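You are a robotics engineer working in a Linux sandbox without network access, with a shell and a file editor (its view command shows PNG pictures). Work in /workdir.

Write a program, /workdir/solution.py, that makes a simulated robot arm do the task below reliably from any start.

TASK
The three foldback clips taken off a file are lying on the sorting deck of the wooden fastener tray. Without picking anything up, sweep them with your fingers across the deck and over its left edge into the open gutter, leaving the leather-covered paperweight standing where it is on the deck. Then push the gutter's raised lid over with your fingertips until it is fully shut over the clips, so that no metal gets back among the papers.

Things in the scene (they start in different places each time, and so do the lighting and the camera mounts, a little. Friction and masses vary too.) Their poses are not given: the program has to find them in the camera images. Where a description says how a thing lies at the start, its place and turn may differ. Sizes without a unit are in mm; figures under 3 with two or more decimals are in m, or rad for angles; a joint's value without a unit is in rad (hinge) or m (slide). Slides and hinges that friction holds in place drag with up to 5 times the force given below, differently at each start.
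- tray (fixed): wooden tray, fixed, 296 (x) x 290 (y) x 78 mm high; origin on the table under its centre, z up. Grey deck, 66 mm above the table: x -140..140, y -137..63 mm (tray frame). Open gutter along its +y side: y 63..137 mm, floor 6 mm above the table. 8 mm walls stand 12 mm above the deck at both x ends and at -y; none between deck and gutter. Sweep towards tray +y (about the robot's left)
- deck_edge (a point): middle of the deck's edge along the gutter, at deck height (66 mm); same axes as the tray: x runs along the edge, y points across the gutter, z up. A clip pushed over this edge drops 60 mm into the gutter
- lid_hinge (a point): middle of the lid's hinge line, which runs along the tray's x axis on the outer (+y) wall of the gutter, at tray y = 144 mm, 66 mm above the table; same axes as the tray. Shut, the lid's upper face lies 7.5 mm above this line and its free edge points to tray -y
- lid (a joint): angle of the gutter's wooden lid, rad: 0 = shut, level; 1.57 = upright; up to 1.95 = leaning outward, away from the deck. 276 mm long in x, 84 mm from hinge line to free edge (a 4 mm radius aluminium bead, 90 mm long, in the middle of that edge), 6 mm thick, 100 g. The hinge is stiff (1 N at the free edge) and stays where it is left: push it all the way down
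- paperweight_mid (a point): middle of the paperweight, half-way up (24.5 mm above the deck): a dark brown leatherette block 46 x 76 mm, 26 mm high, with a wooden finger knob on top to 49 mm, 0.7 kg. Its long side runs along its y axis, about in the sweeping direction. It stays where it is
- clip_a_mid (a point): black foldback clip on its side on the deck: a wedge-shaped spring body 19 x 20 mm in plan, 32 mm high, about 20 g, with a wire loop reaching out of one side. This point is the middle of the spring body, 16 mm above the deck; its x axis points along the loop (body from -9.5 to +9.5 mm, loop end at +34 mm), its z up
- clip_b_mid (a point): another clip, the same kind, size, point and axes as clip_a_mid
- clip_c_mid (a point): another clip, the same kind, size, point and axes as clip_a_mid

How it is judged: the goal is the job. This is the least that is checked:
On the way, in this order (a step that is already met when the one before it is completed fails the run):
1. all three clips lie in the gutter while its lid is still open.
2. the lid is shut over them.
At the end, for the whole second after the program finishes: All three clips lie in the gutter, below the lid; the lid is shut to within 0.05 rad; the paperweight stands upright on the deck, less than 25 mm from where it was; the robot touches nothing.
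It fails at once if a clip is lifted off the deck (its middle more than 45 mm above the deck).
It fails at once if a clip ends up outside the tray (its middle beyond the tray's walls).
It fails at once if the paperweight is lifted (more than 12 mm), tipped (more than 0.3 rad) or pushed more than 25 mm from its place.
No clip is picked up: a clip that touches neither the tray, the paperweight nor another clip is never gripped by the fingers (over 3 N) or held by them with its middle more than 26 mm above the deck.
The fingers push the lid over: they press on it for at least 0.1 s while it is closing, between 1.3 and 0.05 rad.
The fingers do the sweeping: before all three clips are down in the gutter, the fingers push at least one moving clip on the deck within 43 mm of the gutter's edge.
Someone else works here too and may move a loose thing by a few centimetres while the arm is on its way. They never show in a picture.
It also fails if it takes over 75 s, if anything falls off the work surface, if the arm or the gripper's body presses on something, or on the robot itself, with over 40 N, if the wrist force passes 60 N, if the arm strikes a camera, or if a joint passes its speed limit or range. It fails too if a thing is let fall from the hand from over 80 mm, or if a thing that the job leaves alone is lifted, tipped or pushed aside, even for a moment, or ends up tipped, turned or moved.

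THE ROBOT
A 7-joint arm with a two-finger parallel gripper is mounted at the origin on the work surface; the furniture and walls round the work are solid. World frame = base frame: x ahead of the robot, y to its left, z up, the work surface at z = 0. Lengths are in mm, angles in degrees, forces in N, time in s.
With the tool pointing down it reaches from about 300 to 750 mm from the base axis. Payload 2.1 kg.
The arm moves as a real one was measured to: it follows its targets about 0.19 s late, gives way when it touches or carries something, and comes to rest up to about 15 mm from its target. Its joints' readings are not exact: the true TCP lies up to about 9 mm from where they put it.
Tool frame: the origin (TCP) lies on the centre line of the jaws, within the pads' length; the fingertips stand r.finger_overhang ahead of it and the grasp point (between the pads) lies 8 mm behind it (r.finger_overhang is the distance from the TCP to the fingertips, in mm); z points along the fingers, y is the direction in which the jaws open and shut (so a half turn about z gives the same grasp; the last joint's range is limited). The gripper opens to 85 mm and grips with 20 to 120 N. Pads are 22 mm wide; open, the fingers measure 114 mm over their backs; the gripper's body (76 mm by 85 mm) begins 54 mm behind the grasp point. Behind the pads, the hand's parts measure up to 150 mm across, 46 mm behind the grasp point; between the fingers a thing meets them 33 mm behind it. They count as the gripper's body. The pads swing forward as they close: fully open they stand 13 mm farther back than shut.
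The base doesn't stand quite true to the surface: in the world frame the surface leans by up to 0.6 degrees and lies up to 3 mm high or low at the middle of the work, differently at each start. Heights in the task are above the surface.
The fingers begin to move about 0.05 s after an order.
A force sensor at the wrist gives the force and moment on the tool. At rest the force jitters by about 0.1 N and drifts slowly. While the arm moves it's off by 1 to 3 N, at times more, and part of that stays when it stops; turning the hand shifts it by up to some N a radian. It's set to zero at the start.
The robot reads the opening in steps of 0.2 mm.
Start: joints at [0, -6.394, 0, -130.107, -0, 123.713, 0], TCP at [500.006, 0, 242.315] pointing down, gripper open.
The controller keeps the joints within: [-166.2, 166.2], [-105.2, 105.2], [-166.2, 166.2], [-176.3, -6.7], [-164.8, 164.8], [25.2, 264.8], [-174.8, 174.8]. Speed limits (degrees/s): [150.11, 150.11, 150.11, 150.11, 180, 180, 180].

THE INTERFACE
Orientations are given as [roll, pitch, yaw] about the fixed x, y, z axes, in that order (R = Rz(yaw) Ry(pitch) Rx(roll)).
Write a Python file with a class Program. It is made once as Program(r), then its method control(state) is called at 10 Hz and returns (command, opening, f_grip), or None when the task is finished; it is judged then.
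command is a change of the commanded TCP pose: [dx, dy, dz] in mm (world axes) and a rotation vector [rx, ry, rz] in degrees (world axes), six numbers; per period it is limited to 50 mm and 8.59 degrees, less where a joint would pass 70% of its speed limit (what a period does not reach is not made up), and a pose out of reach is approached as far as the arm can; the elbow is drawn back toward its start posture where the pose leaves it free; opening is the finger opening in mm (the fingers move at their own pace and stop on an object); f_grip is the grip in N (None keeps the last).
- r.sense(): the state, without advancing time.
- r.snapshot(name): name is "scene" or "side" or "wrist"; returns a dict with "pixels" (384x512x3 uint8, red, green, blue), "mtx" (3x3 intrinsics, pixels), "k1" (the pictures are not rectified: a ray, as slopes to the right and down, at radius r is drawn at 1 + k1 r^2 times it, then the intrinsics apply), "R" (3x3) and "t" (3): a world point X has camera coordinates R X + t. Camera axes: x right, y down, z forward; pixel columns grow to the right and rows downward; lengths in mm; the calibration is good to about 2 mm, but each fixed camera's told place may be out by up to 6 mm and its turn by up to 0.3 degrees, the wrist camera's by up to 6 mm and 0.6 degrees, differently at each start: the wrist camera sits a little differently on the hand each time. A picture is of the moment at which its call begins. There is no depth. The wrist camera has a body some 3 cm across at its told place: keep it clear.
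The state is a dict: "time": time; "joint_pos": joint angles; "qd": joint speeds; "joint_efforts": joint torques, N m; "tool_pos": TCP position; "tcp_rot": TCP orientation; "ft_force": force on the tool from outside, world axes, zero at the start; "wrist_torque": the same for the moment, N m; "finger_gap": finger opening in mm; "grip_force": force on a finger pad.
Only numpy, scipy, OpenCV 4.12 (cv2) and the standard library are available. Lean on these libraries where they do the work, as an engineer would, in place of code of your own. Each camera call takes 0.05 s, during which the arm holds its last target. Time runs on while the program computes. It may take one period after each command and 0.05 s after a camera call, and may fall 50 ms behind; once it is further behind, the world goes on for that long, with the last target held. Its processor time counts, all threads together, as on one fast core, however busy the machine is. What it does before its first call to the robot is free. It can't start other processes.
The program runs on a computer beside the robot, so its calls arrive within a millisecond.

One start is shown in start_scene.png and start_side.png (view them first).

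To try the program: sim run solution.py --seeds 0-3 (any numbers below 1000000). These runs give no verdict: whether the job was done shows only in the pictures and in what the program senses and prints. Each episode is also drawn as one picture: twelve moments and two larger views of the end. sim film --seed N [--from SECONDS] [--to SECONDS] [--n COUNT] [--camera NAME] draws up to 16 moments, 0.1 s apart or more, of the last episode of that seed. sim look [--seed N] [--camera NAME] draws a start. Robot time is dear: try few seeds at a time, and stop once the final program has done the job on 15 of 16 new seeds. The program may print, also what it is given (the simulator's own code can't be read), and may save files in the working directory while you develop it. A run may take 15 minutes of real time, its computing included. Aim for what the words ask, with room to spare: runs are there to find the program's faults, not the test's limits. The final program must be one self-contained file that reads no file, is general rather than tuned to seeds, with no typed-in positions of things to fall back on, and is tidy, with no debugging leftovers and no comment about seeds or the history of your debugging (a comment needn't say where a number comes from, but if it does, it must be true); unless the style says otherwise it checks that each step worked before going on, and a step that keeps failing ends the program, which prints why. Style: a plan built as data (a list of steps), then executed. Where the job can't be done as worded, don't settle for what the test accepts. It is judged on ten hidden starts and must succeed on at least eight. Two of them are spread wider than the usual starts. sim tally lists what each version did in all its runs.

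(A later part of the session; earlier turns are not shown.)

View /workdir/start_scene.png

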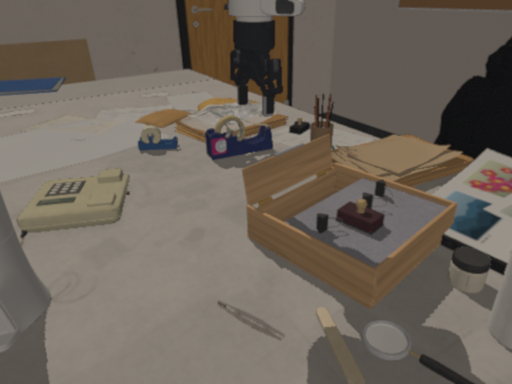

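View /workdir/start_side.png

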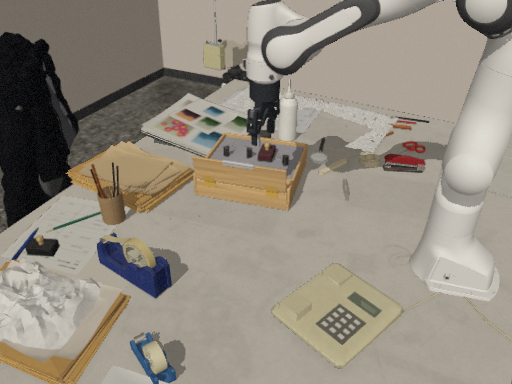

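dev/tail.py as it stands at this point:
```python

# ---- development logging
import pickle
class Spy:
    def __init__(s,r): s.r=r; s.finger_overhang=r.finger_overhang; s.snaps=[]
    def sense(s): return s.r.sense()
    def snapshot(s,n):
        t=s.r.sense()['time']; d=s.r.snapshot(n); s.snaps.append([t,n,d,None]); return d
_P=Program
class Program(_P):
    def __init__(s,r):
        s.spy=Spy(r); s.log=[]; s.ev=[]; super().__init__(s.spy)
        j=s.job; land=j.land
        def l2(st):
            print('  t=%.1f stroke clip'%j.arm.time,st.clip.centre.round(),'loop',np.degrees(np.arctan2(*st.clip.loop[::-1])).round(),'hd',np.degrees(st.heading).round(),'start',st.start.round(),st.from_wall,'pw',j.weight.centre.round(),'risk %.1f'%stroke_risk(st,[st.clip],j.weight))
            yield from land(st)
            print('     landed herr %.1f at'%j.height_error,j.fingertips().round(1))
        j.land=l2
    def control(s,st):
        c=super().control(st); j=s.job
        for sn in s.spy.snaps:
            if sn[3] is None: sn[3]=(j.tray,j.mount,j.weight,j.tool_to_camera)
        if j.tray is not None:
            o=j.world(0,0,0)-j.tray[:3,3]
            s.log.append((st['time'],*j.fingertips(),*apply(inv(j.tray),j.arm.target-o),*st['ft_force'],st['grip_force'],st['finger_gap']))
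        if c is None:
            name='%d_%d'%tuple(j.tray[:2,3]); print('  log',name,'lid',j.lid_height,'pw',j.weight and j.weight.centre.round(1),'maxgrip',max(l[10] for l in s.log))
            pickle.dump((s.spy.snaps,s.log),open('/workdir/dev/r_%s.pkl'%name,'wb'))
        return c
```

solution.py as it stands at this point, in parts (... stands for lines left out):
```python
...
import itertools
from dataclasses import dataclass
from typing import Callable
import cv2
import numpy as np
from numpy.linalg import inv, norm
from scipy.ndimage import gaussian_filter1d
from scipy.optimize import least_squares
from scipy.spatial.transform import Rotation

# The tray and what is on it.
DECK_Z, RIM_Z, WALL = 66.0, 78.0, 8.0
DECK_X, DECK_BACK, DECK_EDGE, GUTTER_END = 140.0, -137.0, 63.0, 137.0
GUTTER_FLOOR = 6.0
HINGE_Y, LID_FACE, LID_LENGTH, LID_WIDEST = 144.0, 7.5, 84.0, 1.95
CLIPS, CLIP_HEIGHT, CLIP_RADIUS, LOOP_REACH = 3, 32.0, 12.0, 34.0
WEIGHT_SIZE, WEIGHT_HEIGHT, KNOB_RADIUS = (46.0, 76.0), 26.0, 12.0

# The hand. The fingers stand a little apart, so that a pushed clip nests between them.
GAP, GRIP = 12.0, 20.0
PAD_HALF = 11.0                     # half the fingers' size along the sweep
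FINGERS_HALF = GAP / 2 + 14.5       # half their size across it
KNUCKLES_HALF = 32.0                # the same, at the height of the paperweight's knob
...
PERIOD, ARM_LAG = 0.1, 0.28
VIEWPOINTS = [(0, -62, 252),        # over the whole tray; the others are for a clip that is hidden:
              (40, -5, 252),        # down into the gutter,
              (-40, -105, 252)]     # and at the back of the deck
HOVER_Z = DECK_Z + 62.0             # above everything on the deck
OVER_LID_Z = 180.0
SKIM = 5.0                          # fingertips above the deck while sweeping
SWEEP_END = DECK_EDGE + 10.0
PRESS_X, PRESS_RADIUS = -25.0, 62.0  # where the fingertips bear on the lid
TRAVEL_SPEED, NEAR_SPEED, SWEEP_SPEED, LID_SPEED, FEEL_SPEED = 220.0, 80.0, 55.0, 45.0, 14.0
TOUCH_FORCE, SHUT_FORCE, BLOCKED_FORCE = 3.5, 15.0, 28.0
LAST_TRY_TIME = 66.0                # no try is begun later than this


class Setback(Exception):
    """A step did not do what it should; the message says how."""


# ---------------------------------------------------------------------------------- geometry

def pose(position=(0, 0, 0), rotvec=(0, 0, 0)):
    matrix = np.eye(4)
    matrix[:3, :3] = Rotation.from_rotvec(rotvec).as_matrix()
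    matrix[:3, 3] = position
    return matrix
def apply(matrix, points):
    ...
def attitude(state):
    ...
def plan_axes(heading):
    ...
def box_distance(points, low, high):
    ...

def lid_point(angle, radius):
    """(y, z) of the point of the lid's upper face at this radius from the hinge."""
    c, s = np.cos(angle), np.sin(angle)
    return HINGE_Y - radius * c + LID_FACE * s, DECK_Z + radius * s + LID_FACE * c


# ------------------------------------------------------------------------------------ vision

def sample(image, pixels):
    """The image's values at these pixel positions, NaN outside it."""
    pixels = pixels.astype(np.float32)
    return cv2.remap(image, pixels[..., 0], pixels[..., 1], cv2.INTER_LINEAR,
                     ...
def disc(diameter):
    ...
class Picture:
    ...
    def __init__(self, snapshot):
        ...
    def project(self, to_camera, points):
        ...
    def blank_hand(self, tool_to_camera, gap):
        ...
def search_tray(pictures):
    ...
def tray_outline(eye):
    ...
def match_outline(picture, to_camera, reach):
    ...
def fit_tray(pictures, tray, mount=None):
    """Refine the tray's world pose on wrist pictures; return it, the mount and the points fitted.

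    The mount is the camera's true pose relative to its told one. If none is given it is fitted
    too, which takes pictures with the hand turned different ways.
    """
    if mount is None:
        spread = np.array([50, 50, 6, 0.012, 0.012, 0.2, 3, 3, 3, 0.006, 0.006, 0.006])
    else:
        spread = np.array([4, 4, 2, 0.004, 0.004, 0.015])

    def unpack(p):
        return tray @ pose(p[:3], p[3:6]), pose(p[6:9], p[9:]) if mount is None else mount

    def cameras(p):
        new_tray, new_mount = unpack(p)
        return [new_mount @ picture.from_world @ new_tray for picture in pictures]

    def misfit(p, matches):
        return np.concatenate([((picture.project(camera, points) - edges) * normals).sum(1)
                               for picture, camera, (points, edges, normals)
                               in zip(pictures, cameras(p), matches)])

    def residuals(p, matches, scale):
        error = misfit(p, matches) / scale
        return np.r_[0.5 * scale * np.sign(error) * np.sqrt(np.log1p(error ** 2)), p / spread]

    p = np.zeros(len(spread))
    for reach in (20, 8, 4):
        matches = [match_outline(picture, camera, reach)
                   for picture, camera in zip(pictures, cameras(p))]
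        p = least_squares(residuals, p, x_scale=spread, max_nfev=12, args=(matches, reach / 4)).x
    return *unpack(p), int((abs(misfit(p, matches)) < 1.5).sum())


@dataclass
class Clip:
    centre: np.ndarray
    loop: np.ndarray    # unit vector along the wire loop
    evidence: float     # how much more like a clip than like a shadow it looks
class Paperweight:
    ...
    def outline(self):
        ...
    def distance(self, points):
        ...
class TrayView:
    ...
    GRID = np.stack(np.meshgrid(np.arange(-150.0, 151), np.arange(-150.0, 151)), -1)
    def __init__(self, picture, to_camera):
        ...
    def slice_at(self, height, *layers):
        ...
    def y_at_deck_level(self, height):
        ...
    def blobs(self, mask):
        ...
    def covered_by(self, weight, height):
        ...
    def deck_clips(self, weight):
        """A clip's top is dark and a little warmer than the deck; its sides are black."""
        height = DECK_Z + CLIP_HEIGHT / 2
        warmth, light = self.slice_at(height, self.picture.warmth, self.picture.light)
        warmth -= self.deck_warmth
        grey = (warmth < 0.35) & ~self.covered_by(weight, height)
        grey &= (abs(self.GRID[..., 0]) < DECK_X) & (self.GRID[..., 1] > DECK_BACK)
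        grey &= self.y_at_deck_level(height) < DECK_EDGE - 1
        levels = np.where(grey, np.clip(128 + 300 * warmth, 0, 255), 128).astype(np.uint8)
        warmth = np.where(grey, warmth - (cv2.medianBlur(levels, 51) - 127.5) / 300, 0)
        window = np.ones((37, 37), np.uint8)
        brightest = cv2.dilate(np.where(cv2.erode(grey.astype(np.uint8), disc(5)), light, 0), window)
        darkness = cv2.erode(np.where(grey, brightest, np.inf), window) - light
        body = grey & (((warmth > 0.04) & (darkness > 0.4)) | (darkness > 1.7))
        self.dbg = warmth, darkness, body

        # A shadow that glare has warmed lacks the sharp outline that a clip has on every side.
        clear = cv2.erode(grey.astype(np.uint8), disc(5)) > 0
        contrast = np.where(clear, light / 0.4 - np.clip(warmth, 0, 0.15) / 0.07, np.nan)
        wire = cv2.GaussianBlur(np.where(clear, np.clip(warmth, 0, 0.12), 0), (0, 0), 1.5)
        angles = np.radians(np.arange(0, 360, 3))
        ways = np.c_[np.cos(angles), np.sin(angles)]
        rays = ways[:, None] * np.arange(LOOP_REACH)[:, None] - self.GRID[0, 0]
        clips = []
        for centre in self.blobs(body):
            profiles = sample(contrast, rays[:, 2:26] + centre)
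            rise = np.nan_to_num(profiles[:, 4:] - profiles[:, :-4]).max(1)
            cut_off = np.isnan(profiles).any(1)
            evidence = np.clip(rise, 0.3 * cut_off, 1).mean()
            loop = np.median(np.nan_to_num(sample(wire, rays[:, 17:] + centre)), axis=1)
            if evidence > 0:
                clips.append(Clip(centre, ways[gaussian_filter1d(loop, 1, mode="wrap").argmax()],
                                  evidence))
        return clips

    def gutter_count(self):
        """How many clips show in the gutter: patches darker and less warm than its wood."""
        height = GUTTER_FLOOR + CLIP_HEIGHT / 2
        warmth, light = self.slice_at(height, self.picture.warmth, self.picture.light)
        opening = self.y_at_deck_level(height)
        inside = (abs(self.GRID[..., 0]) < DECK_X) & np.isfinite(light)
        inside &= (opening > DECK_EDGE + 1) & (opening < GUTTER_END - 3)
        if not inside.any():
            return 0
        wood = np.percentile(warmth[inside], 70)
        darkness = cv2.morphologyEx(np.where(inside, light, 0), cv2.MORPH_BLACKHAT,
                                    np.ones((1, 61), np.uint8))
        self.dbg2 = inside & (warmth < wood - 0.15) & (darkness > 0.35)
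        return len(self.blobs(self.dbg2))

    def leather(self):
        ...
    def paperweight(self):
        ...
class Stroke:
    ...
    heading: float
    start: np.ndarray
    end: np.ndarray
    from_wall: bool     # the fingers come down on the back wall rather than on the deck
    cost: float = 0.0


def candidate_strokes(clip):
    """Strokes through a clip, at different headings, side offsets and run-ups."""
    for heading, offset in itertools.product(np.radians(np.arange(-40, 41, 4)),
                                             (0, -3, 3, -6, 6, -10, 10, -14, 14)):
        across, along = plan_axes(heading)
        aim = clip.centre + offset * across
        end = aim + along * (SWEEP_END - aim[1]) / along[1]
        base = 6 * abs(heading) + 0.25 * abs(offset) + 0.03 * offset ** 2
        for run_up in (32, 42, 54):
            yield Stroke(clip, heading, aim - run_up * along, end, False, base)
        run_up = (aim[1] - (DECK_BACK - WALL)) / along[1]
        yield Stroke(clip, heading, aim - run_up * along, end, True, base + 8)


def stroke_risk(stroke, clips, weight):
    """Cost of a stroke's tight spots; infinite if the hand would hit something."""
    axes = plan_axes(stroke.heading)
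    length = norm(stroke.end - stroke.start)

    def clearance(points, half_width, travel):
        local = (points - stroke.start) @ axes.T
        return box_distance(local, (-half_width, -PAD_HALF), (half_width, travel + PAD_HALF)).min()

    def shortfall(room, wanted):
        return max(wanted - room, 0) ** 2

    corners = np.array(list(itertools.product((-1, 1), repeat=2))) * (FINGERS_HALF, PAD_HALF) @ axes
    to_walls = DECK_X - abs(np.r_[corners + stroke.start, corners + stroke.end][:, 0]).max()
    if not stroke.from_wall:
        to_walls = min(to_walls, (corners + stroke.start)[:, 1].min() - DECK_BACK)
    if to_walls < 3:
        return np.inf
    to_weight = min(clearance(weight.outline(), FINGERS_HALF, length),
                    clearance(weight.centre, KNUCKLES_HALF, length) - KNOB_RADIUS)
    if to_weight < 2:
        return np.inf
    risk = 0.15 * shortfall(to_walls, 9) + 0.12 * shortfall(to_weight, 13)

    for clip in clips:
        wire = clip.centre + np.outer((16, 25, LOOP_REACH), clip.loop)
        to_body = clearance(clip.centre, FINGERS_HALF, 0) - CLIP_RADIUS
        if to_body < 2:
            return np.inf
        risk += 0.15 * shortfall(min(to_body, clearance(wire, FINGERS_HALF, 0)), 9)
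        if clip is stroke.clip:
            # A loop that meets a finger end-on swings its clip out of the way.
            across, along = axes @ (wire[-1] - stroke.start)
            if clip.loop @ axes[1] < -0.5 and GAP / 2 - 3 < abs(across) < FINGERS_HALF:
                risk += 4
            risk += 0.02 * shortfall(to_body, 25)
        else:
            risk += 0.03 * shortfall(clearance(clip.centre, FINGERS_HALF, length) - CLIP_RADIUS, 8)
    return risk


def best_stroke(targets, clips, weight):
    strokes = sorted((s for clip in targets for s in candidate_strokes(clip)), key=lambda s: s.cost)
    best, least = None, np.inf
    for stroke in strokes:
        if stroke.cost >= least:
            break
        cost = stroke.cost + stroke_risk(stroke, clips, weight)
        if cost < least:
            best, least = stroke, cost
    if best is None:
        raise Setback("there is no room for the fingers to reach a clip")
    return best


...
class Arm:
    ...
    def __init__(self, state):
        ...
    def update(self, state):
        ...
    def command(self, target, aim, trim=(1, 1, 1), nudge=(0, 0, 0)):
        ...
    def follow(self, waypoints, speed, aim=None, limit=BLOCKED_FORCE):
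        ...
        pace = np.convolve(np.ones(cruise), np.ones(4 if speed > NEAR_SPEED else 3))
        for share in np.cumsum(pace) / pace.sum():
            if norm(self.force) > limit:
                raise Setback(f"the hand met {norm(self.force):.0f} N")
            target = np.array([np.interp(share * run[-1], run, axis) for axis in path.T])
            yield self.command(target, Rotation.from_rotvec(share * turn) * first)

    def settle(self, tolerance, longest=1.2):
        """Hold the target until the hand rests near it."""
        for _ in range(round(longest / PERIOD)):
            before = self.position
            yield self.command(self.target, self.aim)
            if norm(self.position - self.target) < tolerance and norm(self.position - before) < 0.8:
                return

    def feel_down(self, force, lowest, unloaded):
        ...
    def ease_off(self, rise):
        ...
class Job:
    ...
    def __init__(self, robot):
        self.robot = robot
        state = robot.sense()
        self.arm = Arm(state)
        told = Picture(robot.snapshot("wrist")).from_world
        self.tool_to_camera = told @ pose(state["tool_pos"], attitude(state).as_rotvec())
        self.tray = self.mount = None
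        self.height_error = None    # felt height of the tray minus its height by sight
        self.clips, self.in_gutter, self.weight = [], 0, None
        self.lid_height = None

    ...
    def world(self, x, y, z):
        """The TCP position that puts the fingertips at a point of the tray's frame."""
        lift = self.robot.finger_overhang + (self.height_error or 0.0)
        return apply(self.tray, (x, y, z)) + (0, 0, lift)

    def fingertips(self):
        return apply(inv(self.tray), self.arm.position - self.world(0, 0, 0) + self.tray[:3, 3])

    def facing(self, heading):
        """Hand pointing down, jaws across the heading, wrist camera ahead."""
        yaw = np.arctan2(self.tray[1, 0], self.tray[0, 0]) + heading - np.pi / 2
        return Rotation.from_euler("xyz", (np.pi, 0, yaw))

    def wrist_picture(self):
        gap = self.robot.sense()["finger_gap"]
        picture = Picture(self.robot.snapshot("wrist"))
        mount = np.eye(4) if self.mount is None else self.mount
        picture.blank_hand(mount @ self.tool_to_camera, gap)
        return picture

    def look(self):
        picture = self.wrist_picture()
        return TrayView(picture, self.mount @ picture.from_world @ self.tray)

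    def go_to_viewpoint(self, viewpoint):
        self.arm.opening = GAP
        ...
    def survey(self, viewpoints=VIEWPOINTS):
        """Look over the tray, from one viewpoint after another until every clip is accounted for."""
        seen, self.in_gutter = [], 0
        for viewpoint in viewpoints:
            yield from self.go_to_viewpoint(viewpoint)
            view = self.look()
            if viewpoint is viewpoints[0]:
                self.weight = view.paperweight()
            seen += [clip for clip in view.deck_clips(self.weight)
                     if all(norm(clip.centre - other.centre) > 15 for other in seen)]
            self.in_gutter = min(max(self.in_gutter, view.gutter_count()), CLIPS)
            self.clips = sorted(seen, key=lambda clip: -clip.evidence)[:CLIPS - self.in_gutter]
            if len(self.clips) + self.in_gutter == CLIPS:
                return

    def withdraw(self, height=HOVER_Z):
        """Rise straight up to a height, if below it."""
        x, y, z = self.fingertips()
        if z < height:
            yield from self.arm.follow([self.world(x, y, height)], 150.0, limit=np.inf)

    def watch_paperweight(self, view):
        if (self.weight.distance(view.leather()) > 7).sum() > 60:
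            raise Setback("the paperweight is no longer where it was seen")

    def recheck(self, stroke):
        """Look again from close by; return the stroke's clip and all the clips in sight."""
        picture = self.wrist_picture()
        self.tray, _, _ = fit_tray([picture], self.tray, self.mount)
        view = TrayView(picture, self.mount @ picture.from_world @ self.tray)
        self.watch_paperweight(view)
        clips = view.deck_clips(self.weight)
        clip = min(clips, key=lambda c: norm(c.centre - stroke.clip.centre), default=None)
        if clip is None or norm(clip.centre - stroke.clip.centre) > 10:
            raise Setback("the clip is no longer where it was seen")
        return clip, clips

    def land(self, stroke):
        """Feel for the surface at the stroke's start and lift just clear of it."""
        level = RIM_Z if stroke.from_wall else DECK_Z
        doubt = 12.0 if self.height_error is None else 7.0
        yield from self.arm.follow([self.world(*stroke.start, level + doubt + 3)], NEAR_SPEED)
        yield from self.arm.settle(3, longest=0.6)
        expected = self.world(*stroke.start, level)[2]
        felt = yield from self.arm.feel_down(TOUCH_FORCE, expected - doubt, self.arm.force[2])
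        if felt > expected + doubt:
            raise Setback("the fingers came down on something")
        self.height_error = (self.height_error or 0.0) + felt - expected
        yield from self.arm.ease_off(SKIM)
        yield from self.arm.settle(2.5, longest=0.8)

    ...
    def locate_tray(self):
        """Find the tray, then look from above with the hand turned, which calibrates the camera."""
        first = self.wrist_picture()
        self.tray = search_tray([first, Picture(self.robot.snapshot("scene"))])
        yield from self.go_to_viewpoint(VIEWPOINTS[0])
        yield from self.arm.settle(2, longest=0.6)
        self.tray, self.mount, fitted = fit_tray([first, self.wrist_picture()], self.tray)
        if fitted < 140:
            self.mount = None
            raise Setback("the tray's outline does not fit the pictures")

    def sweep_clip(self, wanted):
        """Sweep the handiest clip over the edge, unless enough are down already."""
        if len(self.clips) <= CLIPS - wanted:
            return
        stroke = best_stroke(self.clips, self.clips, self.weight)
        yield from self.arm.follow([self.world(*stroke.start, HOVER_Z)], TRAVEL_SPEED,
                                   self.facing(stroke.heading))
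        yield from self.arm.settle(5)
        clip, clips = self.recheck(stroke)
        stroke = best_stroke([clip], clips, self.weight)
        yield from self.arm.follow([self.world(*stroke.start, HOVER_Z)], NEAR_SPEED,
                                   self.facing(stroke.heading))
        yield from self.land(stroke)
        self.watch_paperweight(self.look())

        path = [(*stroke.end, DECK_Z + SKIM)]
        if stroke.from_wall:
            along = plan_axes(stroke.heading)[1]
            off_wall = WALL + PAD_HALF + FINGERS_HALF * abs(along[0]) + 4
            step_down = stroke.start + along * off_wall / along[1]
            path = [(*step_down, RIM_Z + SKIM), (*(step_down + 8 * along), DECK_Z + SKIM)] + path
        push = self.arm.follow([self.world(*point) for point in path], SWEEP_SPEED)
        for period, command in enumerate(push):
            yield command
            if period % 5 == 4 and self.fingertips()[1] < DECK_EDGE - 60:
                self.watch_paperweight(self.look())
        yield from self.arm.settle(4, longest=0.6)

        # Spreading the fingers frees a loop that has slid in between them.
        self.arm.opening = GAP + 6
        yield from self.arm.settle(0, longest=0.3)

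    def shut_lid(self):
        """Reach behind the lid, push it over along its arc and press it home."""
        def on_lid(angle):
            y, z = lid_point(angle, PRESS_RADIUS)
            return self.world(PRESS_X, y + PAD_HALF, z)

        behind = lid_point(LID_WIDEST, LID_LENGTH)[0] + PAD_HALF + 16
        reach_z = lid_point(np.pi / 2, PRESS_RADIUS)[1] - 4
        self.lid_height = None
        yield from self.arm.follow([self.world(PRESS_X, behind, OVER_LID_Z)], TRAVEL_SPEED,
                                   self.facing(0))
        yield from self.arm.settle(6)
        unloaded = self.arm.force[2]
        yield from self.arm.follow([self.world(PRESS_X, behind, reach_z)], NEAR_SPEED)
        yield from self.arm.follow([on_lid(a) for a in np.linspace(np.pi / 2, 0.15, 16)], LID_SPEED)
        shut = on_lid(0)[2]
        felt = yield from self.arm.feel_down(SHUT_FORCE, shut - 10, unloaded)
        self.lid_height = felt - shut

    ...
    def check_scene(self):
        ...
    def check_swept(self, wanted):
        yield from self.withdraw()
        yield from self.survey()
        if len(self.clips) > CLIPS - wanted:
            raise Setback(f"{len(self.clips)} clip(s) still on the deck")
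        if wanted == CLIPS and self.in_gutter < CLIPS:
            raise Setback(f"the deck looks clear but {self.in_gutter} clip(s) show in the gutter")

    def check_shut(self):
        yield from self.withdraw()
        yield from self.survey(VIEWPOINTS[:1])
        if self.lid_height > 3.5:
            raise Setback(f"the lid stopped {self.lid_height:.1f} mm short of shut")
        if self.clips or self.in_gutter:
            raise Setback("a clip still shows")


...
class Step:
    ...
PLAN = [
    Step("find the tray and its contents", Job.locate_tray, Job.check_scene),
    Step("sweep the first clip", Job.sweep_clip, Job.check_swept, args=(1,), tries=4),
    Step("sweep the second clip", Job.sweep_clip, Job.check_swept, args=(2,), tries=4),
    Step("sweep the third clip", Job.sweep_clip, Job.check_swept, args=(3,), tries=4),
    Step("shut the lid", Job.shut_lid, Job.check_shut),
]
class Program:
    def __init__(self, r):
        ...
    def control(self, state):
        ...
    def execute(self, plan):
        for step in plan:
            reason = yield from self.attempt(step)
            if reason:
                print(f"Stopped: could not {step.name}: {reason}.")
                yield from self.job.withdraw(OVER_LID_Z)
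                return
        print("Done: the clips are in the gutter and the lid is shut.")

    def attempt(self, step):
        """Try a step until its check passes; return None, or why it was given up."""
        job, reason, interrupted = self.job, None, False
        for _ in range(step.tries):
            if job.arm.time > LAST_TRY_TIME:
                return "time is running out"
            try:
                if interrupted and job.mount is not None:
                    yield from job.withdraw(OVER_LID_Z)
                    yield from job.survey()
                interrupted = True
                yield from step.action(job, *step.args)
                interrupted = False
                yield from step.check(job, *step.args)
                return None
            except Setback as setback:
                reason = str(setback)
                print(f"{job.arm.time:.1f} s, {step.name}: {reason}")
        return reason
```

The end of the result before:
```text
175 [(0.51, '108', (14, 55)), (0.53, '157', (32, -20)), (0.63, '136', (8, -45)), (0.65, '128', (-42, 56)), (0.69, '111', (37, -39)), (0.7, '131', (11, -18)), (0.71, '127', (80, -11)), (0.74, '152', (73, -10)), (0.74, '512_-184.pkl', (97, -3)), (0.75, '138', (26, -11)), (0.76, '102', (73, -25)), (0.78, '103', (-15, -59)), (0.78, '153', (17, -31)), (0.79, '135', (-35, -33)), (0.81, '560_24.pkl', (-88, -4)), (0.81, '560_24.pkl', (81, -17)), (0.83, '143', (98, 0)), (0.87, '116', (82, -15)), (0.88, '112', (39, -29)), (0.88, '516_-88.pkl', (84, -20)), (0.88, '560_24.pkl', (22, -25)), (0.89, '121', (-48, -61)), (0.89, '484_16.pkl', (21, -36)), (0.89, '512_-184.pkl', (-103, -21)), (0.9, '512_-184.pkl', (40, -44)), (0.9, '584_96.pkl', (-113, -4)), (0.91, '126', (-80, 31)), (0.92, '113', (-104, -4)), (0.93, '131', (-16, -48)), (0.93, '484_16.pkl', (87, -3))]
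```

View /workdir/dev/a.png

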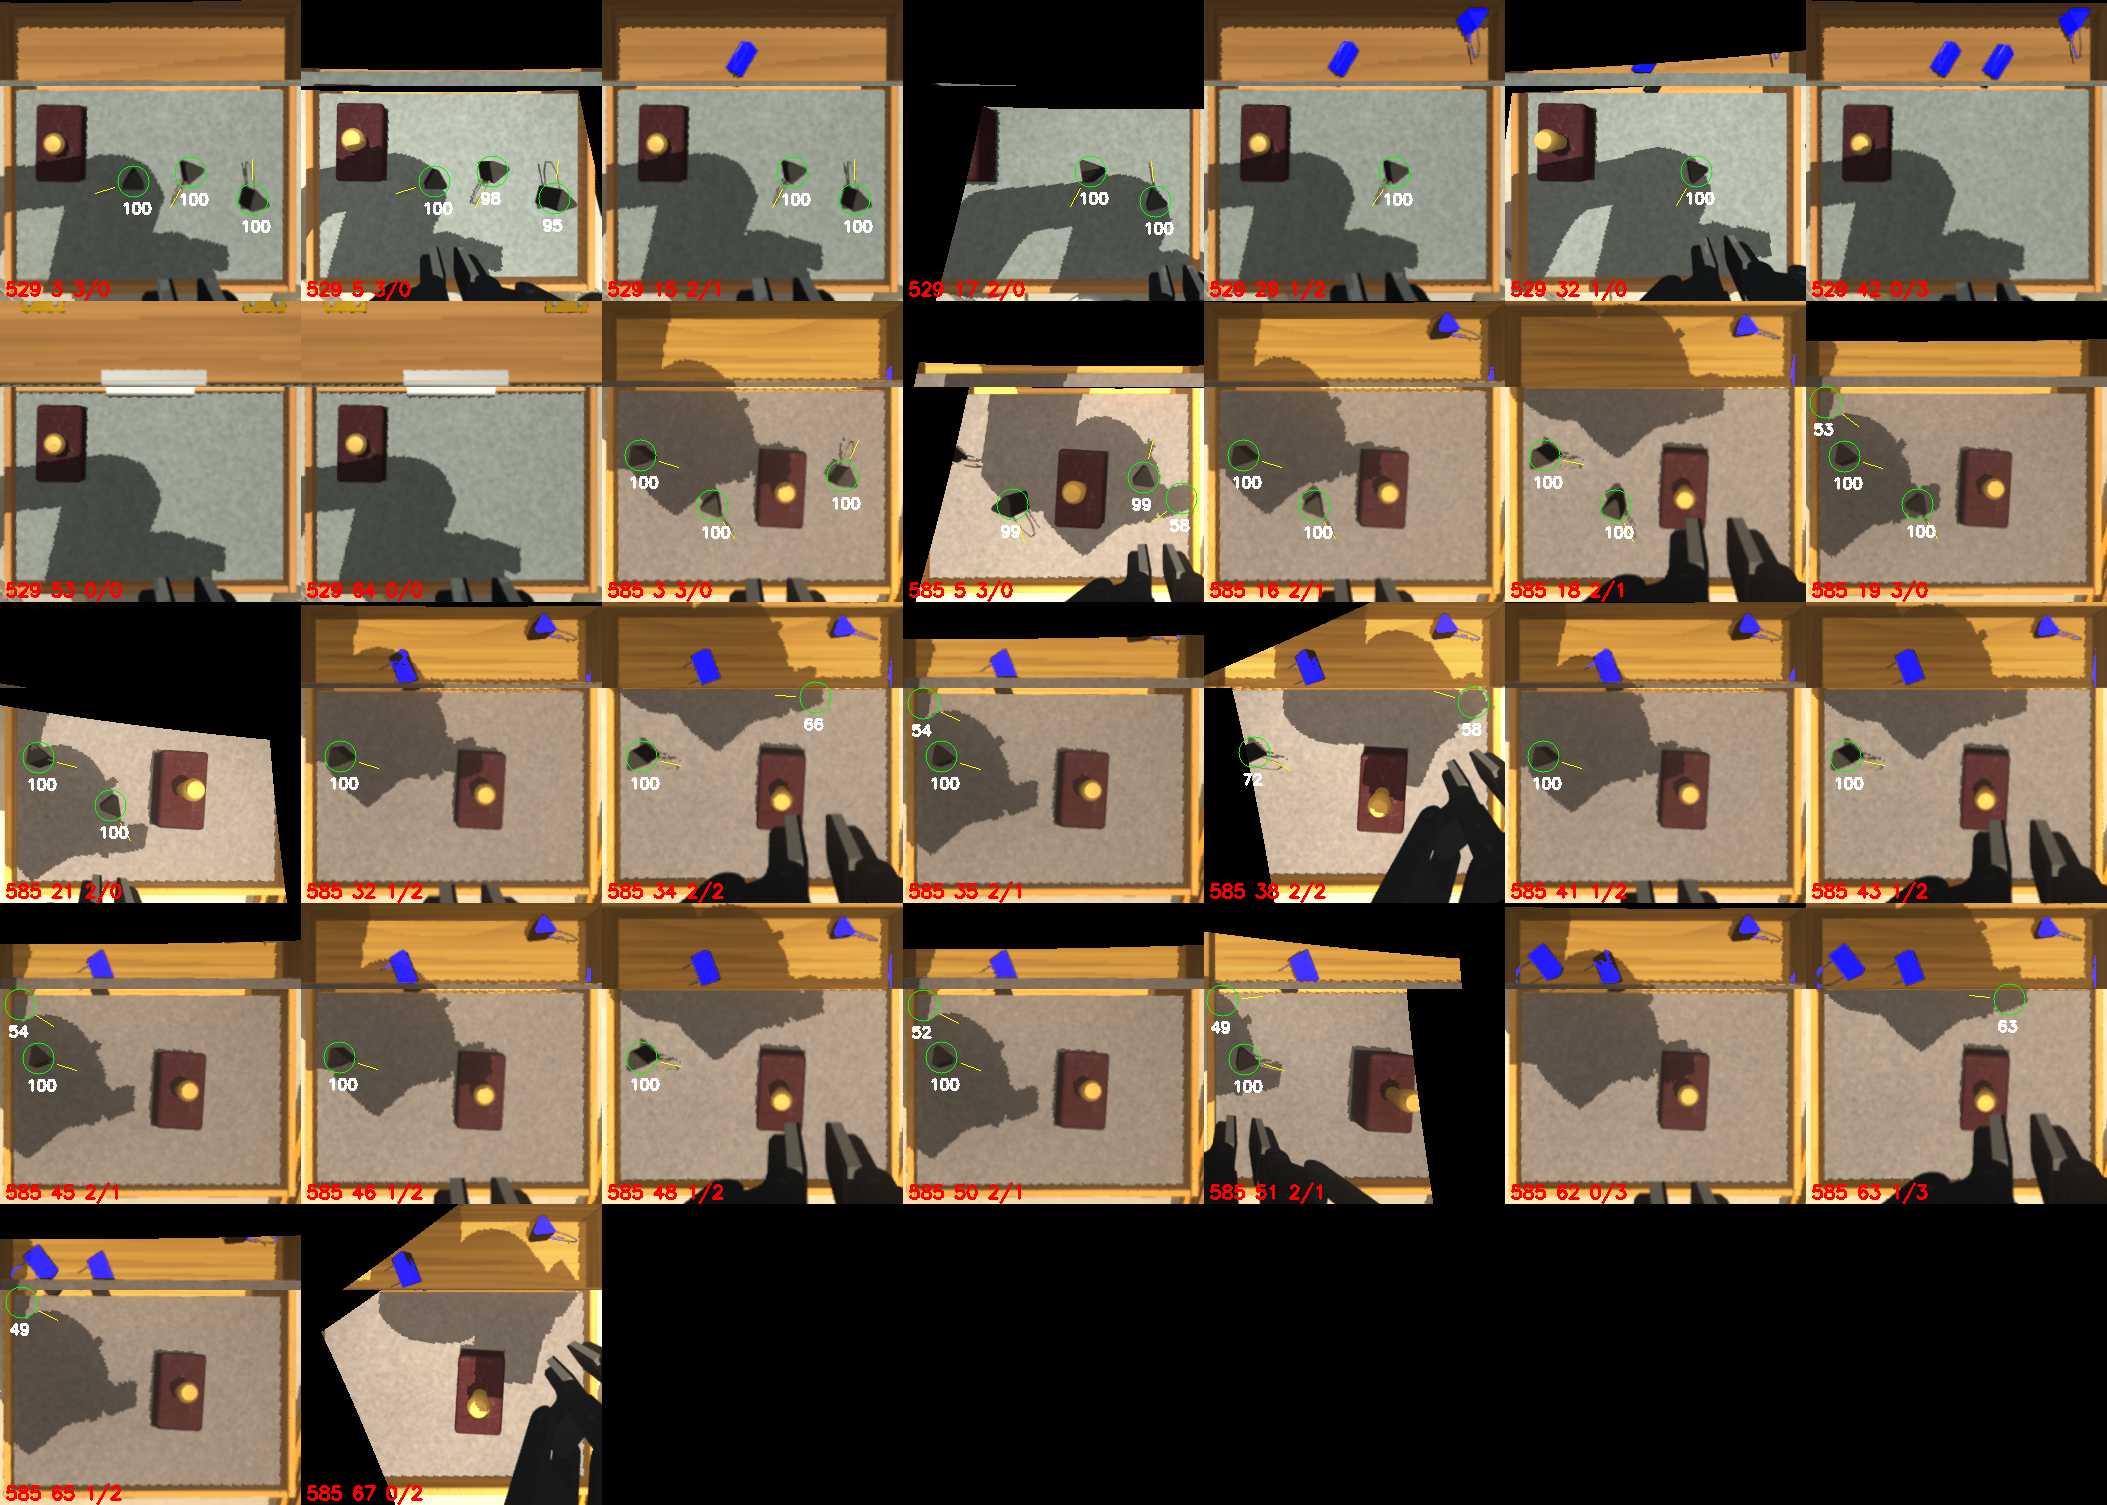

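```bash
cd /workdir; cat > dev/t11.py <<'E'
import sys; sys.path[:0]=['.','dev']
from solution import *; import pickle,glob
sys.modules["program"]=sys.modules["solution"]
np.set_printoptions(suppress=True,precision=1,linewidth=200)
for f in sorted(glob.glob('dev/r_*.pkl')):
    S,L=pickle.load(open(f,'rb')); t0=None
    for t,n,d,(tr,m,w,ttc) in S[:30]:
        if n!='wrist' or m is None: continue
        if t0 is None: t0=tr; print(f,'tilt',Rotation.from_matrix(t0[:3,:3]).as_euler('xyz',degrees=True))
        p=Picture(d); p.blank_hand(m@ttc,12)
        tr,_,n=fit_tray([p],t0,m); D=inv(t0)@tr; tip=apply(inv(t0)@inv(p.from_world)@ttc,[0,0,11])
        print('%.1f'%t,tip,n,apply(D,[tip[0],-30,66])-[tip[0],-30,66],Rotation.from_matrix(D[:3,:3]).as_rotvec(degrees=True))
E
python3 dev/t11.py
```

```text
dev/r_529_-169.pkl tilt [ -0.9  -0.4 -11.1]
2.6 [  8.5 -61.7 249.2] 180 [-0.  -0.1 -0.5] [ 0.1 -0.  -0.1]
3.2 [  5.4 -63.7 248.8] 182 [ 0.1 -0.1 -0.6] [ 0.1 -0.  -0. ]
5.0 [-15.4 -85.  126.3] 142 [-1.5  2.5 -0.1] [ 0.2 -0.1  0.1]
9.5 [-13.2 -82.5  69.1] 44 [-3.  -0.3 -1. ] [ 0.1 -0.   0.8]
10.1 [-18.3 -71.7  69.4] 42 [-2.9 -0.3 -1.1] [ 0.  -0.   0.7]
10.6 [-19.2 -42.3  70. ] 63 [-1.9  3.7 -0.3] [0.1 0.  0.3]
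11.2 [-19.3 -15.1  70.1] 61 [-1.7  3.6 -0.3] [ 0.1 -0.   0.4]
15.6 [ -2.1 -60.5 254.5] 183 [ 0.2  0.  -0.4] [ 0.1 -0.  -0. ]
17.9 [ 111.3 -103.7  125.9] 84 [-1.6  1.6 -1.1] [0.  0.  0.2]
22.4 [ 103.9 -103.7   66.9] 52 [-1.9  1.7 -1.9] [0. 0. 0.]
22.9 [100.9 -92.8  66. ] 44 [-1.7  1.5 -1.9] [0. 0. 0.]
23.5 [ 98.5 -63.2  69.4] 60 [-1.2  2.1 -1.4] [ 0.  -0.   0.2]
24.1 [ 99.8 -37.1  68.2] 53 [-0.6  2.1 -1.3] [0.  0.  0.3]
24.6 [100.3 -10.1  68.4] 48 [-0.2  2.  -0.7] [-0.   0.   0.3]
29.9 [ -9.3 -59.8 247.9] 181 [ 0.2  0.1 -0.5] [ 0.1 -0.  -0. ]
32.1 [ 49.5 -76.2 126.1] 146 [-1.6  1.5 -0.6] [ 0.2 -0.   0.1]
36.5 [ 50.2 -73.8  68.2] 42 [-2.1  3.1  0. ] [ 0.   0.  -0.1]
37.0 [ 45.1 -63.1  66.9] 43 [-1.6  2.9 -0.2] [ 0.1 -0.   0. ]
37.5 [ 38.7 -33.6  70.6] 67 [-1.1  2.6  0.4] [ 0.1 -0.1  0.2]
38.1 [36.2 -8.5 69.6] 66 [-0.4  2.8  0.8] [0.  0.  0.3]
42.5 [ -3.7 -61.9 253.6] 182 [ 0.3  0.2 -0.5] [ 0.1 -0.  -0. ]
53.3 [  2.2 -61.8 251.1] 156 [ 0.1 -0.3 -0.7] [ 0.1 -0.  -0.1]
64.3 [ -3.3 -61.5 254.7] 153 [ 0.1 -0.4 -0.8] [ 0.1 -0.  -0.1]
dev/r_585_96.pkl tilt [-0.6 -0.1 10.5]
2.5 [  3.2 -66.2 252.5] 176 [-0.1  0.   0. ] [-0.1 -0.  -0. ]
3.2 [  2.4 -61.6 252.4] 177 [ 0.1  0.  -0.1] [-0.1 -0.  -0.1]
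5.5 [ 95.2 -80.1 128.9] 96 [-1.6  0.3 -0.3] [-0.  0. -0.]
9.9 [ 93.8 -80.5  69.4] 40 [-1.5  1.  -1.3] [-0.   0.   0.2]
10.4 [ 89.3 -69.4  69.4] 36 [-1.2  0.8 -1.2] [-0.   0.   0.3]
11.0 [ 87.1 -39.8  70.7] 53 [-0.7  2.1 -0.8] [-0.   0.   0.2]
11.6 [ 87.7 -13.2  70.3] 49 [-0.   2.1 -0.7] [-0.   0.   0.2]
16.4 [ -9.6 -61.  250.7] 175 [0.2 0.3 0.3] [-0.1  0.  -0.1]
18.1 [ 41.1  -3.6 251.2] 155 [ 1.2 -0.4  0.5] [-0.1 -0.  -0.2]
19.9 [ -46.2 -101.8  250.7] 191 [-0.9  0.9 -0.2] [-0. -0. -0.]
21.9 [ -45.3 -108.1  127.3] 97 [-2.1  4.   0.5] [-0.  -0.   0.3]
26.2 [ -42.7 -103.7   70.6] 53 [-4.   3.6 -1.3] [ 0.  -0.   0.3]
26.8 [-46.4 -92.1  71.1] 48 [-3.8  3.4 -1.4] [ 0.  -0.   0.3]
27.3 [-43.8 -61.2  71.6] 49 [-2.6  5.  -0.2] [ 0.  -0.   0.2]
27.9 [-41.1 -34.2  71.8] 60 [-2.3  4.8 -0.2] [-0.  -0.   0.2]
28.4 [-39.6  -8.3  72.1] 55 [-2.   4.6 -0.3] [-0.  -0.   0.2]
32.8 [ -3.  -58.7 255.7] 176 [0.2 0.2 0.3] [-0. -0. -0.]
34.1 [ 42.6   2.5 250.9] 150 [ 1.4 -0.5  0.7] [-0.1  0.  -0.1]
36.0 [-45.1 -98.3 251.7] 192 [-0.7  0.8 -0.2] [-0. -0. -0.]
38.5 [ 98.2   3.9 126.5] 61 [-0.3  0.1  0.5] [-0.   0.   0.1]
41.5 [ -7.7 -59.9 253. ] 175 [0.2 0.1 0.2] [-0.1  0.  -0. ]
43.3 [ 43.1  -4.2 250.7] 155 [ 1.2 -0.4  0.7] [-0.1  0.  -0.1]
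45.1 [ -45.2 -102.3  252.2] 191 [-0.8  0.8 -0.3] [-0. -0. -0.]
46.6 [  5.5 -59.5 251. ] 177 [ 0.1 -0.   0. ] [-0.1 -0.  -0. ]
48.2 [ 43.2  -4.8 251.2] 157 [ 1.2 -0.5  0.7] [-0.1 -0.  -0.2]
50.1 [ -44.8 -104.1  251.9] 190 [-0.9  0.8 -0.3] [-0. -0.  0.]
51.9 [-113.8  -45.1  131.5] 68 [-0.6  5.2  0.9] [-0.  -0.   0.2]
```

```bash
cd /workdir; python3 - <<'E'
s=open('solution.py').read()
def rep(a,b):
    global s
    assert s.count(a)==1,(s.count(a),a); s=s.replace(a,b)
def between(a,b,new):
    global s
    i=s.index(a); j=s.index(b,i); s=s[:i]+new+s[j:]
rep("        self.dbg = warmth, darkness, body\n","")
rep("""        self.dbg2 = inside & (warmth < wood - 0.15) & (darkness > 0.35)
        return len(self.blobs(self.dbg2))""","""        return len(self.blobs(inside & (warmth < wood - 0.15) & (darkness > 0.35)))""")
rep("""        grey = (warmth < 0.35) & ~self.covered_by(weight, height)
""","""        grey = cv2.morphologyEx((warmth < 0.35).astype(np.uint8), cv2.MORPH_CLOSE, disc(5)) > 0
        grey &= np.isfinite(light) & ~self.covered_by(weight, height)
""")
rep("""            if evidence > 0:
                clips.append(Clip(centre, ways[gaussian_filter1d(loop, 1, mode="wrap").argmax()],
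                                  evidence))
""","""            loop = gaussian_filter1d(loop, 1, mode="wrap")
            clips.append(Clip(centre, ways[loop.argmax()], evidence))
""")
rep("    evidence: float     # how much more like a clip than like a shadow it looks","    evidence: float     # the share of its outline that is sharp")
rep("WEIGHT_SIZE, WEIGHT_HEIGHT,","SURE_EVIDENCE = 0.72                # a patch with less of a sharp outline may be a shadow\nWEIGHT_SIZE, WEIGHT_HEIGHT,")
rep("220.0, 80.0, 55.0, 45.0, 14.0","220.0, 80.0, 65.0, 55.0, 14.0")
rep("LAST_TRY_TIME = 66.0","LAST_TRY_TIME = 65.0")
between("def candidate_strokes","def stroke_risk",'''def candidate_strokes(clip, weight):
    """Strokes through a clip, at different headings, side offsets and run-ups."""
    for heading, offset in itertools.product(np.radians(np.arange(-60, 61, 4)),
                                             (0, -3, 3, -6, 6, -10, 10, -14, 14)):
        across, along = plan_axes(heading)
        aim = clip.centre + offset * across
        cost = 6 * abs(heading) + 0.25 * abs(offset) + 0.03 * offset ** 2
        ends = []
        if abs(heading) < np.radians(42):
            ends.append((aim + along * (SWEEP_END - aim[1]) / along[1], cost))
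        if along[0] * np.sign(clip.centre[0] - weight.centre[0]) > 0.6:
            # As a last resort, a short push that only brings the clip away from the paperweight.
            ends.append((aim + 12 * along, cost + 40))
        for end, cost in ends:
            for run_up in (32, 42, 54):
                yield Stroke(clip, heading, aim - run_up * along, end, False, cost)
            run_up = (aim[1] - (DECK_BACK - WALL)) / along[1]
            yield Stroke(clip, heading, aim - run_up * along, end, True, cost + 8)


''')
rep("""    strokes = sorted((s for clip in targets for s in candidate_strokes(clip)), key=lambda s: s.cost)
""","""    strokes = [stroke for clip in targets for stroke in candidate_strokes(clip, weight)]
""")
rep("    for stroke in strokes:\n","    for stroke in sorted(strokes, key=lambda stroke: stroke.cost):\n")
between("    def settle(","# ----------------------------------------------------------------------------------",'''    def settle(self, tolerance, longest=1.2, drift=1.0):
        """Hold the target until the hand is near it and moves less than drift in a period."""
        for _ in range(round(longest / PERIOD)):
            before = self.position
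            yield self.command(self.target, self.aim)
            if norm(self.position - self.target) < tolerance and norm(self.position - before) < drift:
                return

    def feel_down(self, force, lowest, unloaded):
        """Creep down until the upward force exceeds unloaded by force; return the height there."""
        while (load := self.force[2] - unloaded) < force:
            if self.position[2] < lowest or self.target[2] < lowest - 40:
                raise Setback("the fingers felt nothing where a surface should be")
            trim = (1, 1, 0) if load < TOUCH_FORCE else (0, 0, 0)
            yield self.command(self.target - (0, 0, FEEL_SPEED * PERIOD), self.aim, trim)
        return self.position[2]

    def ease_off(self, rise):
        """Rise from a surface. Joint friction makes the hand lag and stray outward when it turns
        from sinking to rising, so the first command leads upward and inward."""
        target = np.r_[self.target[:2], self.position[2] + rise]
        lead = np.r_[-5 * target[:2] / norm(target[:2]), 7]
        yield self.command(target, self.aim, trim=(1, 1, 0), nudge=lead)
        for _ in range(3):
            yield self.command(target, self.aim, trim=(1, 1, 0))


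''')
between("        self.height_error = None","    def facing(",'''        self.deck_level = None      # world height of the TCP when the fingertips are on the deck
        self.deck_felt = False
        self.clips, self.in_gutter, self.weight = [], 0, None
        self.lid_gap = None

    # Helpers.

    def world(self, x, y, z):
        """The TCP position that puts the fingertips at a point of the tray's frame."""
        return np.r_[apply(self.tray, (x, y, DECK_Z))[:2], self.deck_level + z - DECK_Z]

    def fingertips(self):
        x, y, _ = apply(inv(self.tray), np.r_[self.arm.position[:2], self.deck_level])
        return np.array([x, y, self.arm.position[2] - self.deck_level + DECK_Z])

    def set_tray(self, tray):
        self.tray = tray
        if not self.deck_felt:
            self.deck_level = apply(tray, (0, 0, DECK_Z))[2] + self.robot.finger_overhang

''')
between("    def look(self):","    def withdraw(",'''    def look(self, refit=True):
        picture = self.wrist_picture()
        if refit:
            self.set_tray(fit_tray([picture], self.tray, self.mount)[0])
        return TrayView(picture, self.mount @ picture.from_world @ self.tray)

    def go_to_viewpoint(self, viewpoint):
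        here = self.fingertips()
        if norm(here - viewpoint) > 15:
            path = [(*here[:2], HOVER_Z), viewpoint] if here[2] < HOVER_Z else [viewpoint]
            yield from self.arm.follow([self.world(*point) for point in path], TRAVEL_SPEED,
                                       self.facing(0))
            self.arm.opening = GAP
            yield from self.arm.settle(12, drift=4)

    def survey(self, viewpoints=VIEWPOINTS):
        """Look over the tray, from one viewpoint after another until every clip is accounted for."""
        seen, self.in_gutter = [], 0
        for viewpoint in viewpoints:
            yield from self.go_to_viewpoint(viewpoint)
            view = self.look()
            if viewpoint is viewpoints[0]:
                self.weight = view.paperweight()
            ranked = sorted(seen + view.deck_clips(self.weight), key=lambda clip: -clip.evidence)
            seen = [clip for i, clip in enumerate(ranked)
                    if all(norm(clip.centre - other.centre) > 15 for other in ranked[:i])]
            sure = sum(clip.evidence > SURE_EVIDENCE for clip in seen)
            self.in_gutter = min(max(self.in_gutter, view.gutter_count()), CLIPS)
            if sure + self.in_gutter >= CLIPS:
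                break
        self.clips = seen[:CLIPS - self.in_gutter]

''')
between("    def withdraw(","    def watch_paperweight",'''    def withdraw(self):
        """Rise straight up until clear of the lid."""
        x, y, z = self.fingertips()
        if z < OVER_LID_Z:
            yield from self.arm.follow([self.world(x, y, OVER_LID_Z)], TRAVEL_SPEED, limit=np.inf)

''')
rep("""        picture = self.wrist_picture()
        self.tray, _, _ = fit_tray([picture], self.tray, self.mount)
        view = TrayView(picture, self.mount @ picture.from_world @ self.tray)
""","        view = self.look()\n")
rep("doubt = 12.0 if self.height_error is None else 7.0","doubt = 7.0 if self.deck_felt else 12.0")
rep("        self.height_error = (self.height_error or 0.0) + felt - expected\n","        self.deck_level += felt - expected\n        self.deck_felt = True\n")
rep("self.arm.settle(2.5, longest=0.8)","self.arm.settle(3, longest=0.6)")
between("        self.tray = search_tray(","    def sweep_clip",'''        self.set_tray(search_tray([first, Picture(self.robot.snapshot("scene"))]))
        yield from self.arm.follow([self.world(*VIEWPOINTS[0])], TRAVEL_SPEED, self.facing(0))
        yield from self.arm.settle(8)
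        tray, mount, fitted = fit_tray([first, self.wrist_picture()], self.tray)
        if fitted < 140:
            raise Setback("the tray's outline does not fit the pictures")
        self.set_tray(tray)
        self.mount = mount

''')
s=s.replace("self.watch_paperweight(self.look())","self.watch_paperweight(self.look(refit=False))")
rep("self.arm.settle(4, longest=0.6)","self.arm.settle(6, longest=0.6, drift=3)")
rep("        self.lid_height = None\n        yield","        yield")
rep("self.lid_height = felt - shut","self.lid_gap = felt - shut")
rep("""        yield from self.arm.settle(6)
        unloaded""","""        yield from self.arm.settle(8, drift=2)
        unloaded""")
s=s.replace("        yield from self.withdraw()\n","").replace("job.withdraw(OVER_LID_Z)","job.withdraw()")
between("        if self.lid_height > 3.5","\n\n# ---",'''        if self.lid_gap > 6:
            raise Setback(f"the lid was stopped {self.lid_gap:.0f} mm short of shut")
        if any(clip.evidence > SURE_EVIDENCE for clip in self.clips):
            raise Setback("a clip lies on the deck")
''')
rep("""        yield from self.survey(VIEWPOINTS[:1])
""","""        \"\"\"The lid has been pressed harder than its hinge can resist; see that it was at the bottom.\"\"\"
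        yield from self.survey(VIEWPOINTS[:1])
""")
open('solution.py','w').write(s)
t=open('dev/tail.py').read()
t=t.replace("'     landed herr %.1f at'%j.height_error","'     landed level %.1f at'%j.deck_level").replace("j.lid_height","j.lid_gap and round(j.lid_gap,1)")
t=t.replace("            o=j.world(0,0,0)-j.tray[:3,3]\n","").replace("*apply(inv(j.tray),j.arm.target-o)","*(j.fingertips()+(j.arm.target-j.arm.position)@j.tray[:3,:3])")
open('dev/tail.py','w').write(t)
E
mkdir -p dev/old; mv dev/r_* dev/old/
cat solution.py dev/tail.py > dev/logged.py; sim run dev/logged.py --seeds 1-4
```

```text
seed 1: ran (45.95 s)
  peaks (forces smoothed over 0.04 s; joint_speed as a share of its limit): {'wrist_N': 18.11, 'joint_speed': 0.38}
  printed:
      t=5.0 stroke clip [ 90. -27.] loop 75.0 hd -8.0 start [ 82. -80.] False pw [ 28. -37.] risk 0.0
         landed level 74.8 at [ 85.3 -80.7  71.8]
      t=16.6 stroke clip [-109.   -6.] loop -18.0 hd 0.0 start [-109.  -60.] False pw [ 28. -37.] risk 0.0
         landed level 76.5 at [-109.5  -59.7   73.6]
      t=26.1 stroke clip [-39. -53.] loop -60.0 hd -8.0 start [ -46. -106.] False pw [ 29. -37.] risk 0.0
         landed level 75.9 at [ -43.6 -106.3   71. ]
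    Done: the clips are in the gutter and the lid is shut.
      log 586_96 lid -0.4 pw [ 28.5 -35.8] maxgrip 7.809218099573627
seed 2: ran (46.45 s, 0.1 s of it while the program computed)
  peaks (forces smoothed over 0.04 s; joint_speed as a share of its limit): {'wrist_N': 19.94, 'joint_speed': 0.35}
  printed:
      t=4.3 stroke clip [ 21. -37.] loop 9.0 hd 0.0 start [ 21. -91.] False pw [-92.   2.] risk 0.0
         landed level 75.2 at [ 24.4 -90.8  71.4]
      t=15.8 stroke clip [-22. -37.] loop -147.0 hd 0.0 start [-22. -91.] False pw [-92.   2.] risk 0.0
         landed level 75.2 at [-19.9 -90.9  71.3]
      t=27.2 stroke clip [84. -3.] loop -63.0 hd -12.0 start [ 72. -56.] False pw [-92.   2.] risk 0.0
         landed level 75.5 at [ 75.1 -55.4  72.3]
    Done: the clips are in the gutter and the lid is shut.
      log 478_12 lid 0.7 pw [-92.2   2.8] maxgrip 8.86872582952492
seed 3: ran (45.95 s, 0.05 s of it while the program computed)
  peaks (forces smoothed over 0.04 s; joint_speed as a share of its limit): {'wrist_N': 18.59, 'joint_speed': 0.28}
  printed:
      t=4.5 stroke clip [-101.  -22.] loop 66.0 hd 0.0 start [-101.  -76.] False pw [-28. -61.] risk 0.0
         landed level 72.3 at [-101.   -75.4   72.8]
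      t=16.0 stroke clip [ 40. -45.] loop 123.0 hd 0.0 start [ 40. -99.] False pw [-28. -62.] risk 0.0
         landed level 73.6 at [  42.2 -100.1   71.7]
      t=27.2 stroke clip [96. -3.] loop -111.0 hd -12.0 start [ 81. -55.] False pw [-28. -61.] risk 0.0
         landed level 74.2 at [ 83.9 -55.9  72. ]
    Done: the clips are in the gutter and the lid is shut.
      log 512_-188 lid -1.0 pw [-28.  -60.8] maxgrip 7.974837571964599
seed 4: ran (46.15 s, 0.05 s of it while the program computed)
  peaks (forces smoothed over 0.04 s; joint_speed as a share of its limit): {'wrist_N': 17.38, 'joint_speed': 0.31}
  printed:
      t=4.5 stroke clip [-98. -22.] loop 54.0 hd 0.0 start [-98. -76.] False pw [ 35. -26.] risk 0.0
         landed level 80.1 at [-97.5 -76.2  72.4]
      t=15.7 stroke clip [91.  4.] loop -90.0 hd 0.0 start [ 91. -50.] False pw [ 35. -26.] risk 0.3
         landed level 78.9 at [ 93.5 -50.6  72.1]
      t=26.4 stroke clip [-24. -35.] loop -105.0 hd -8.0 start [-35. -88.] False pw [ 35. -26.] risk 0.5
         landed level 79.8 at [-32.  -88.8  72. ]
    Done: the clips are in the gutter and the lid is shut.
      log 559_-111 lid -0.9 pw [ 35.3 -25.6] maxgrip 7.8312628786079586
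seed 1 drawn, picture: /workdir/pics/film_16_1.png
seed 2 drawn, picture: /workdir/pics/film_16_2.png
seed 3 drawn, picture: /workdir/pics/film_16_3.png
seed 4 drawn, picture: /workdir/pics/film_16_4.png
4 run
```

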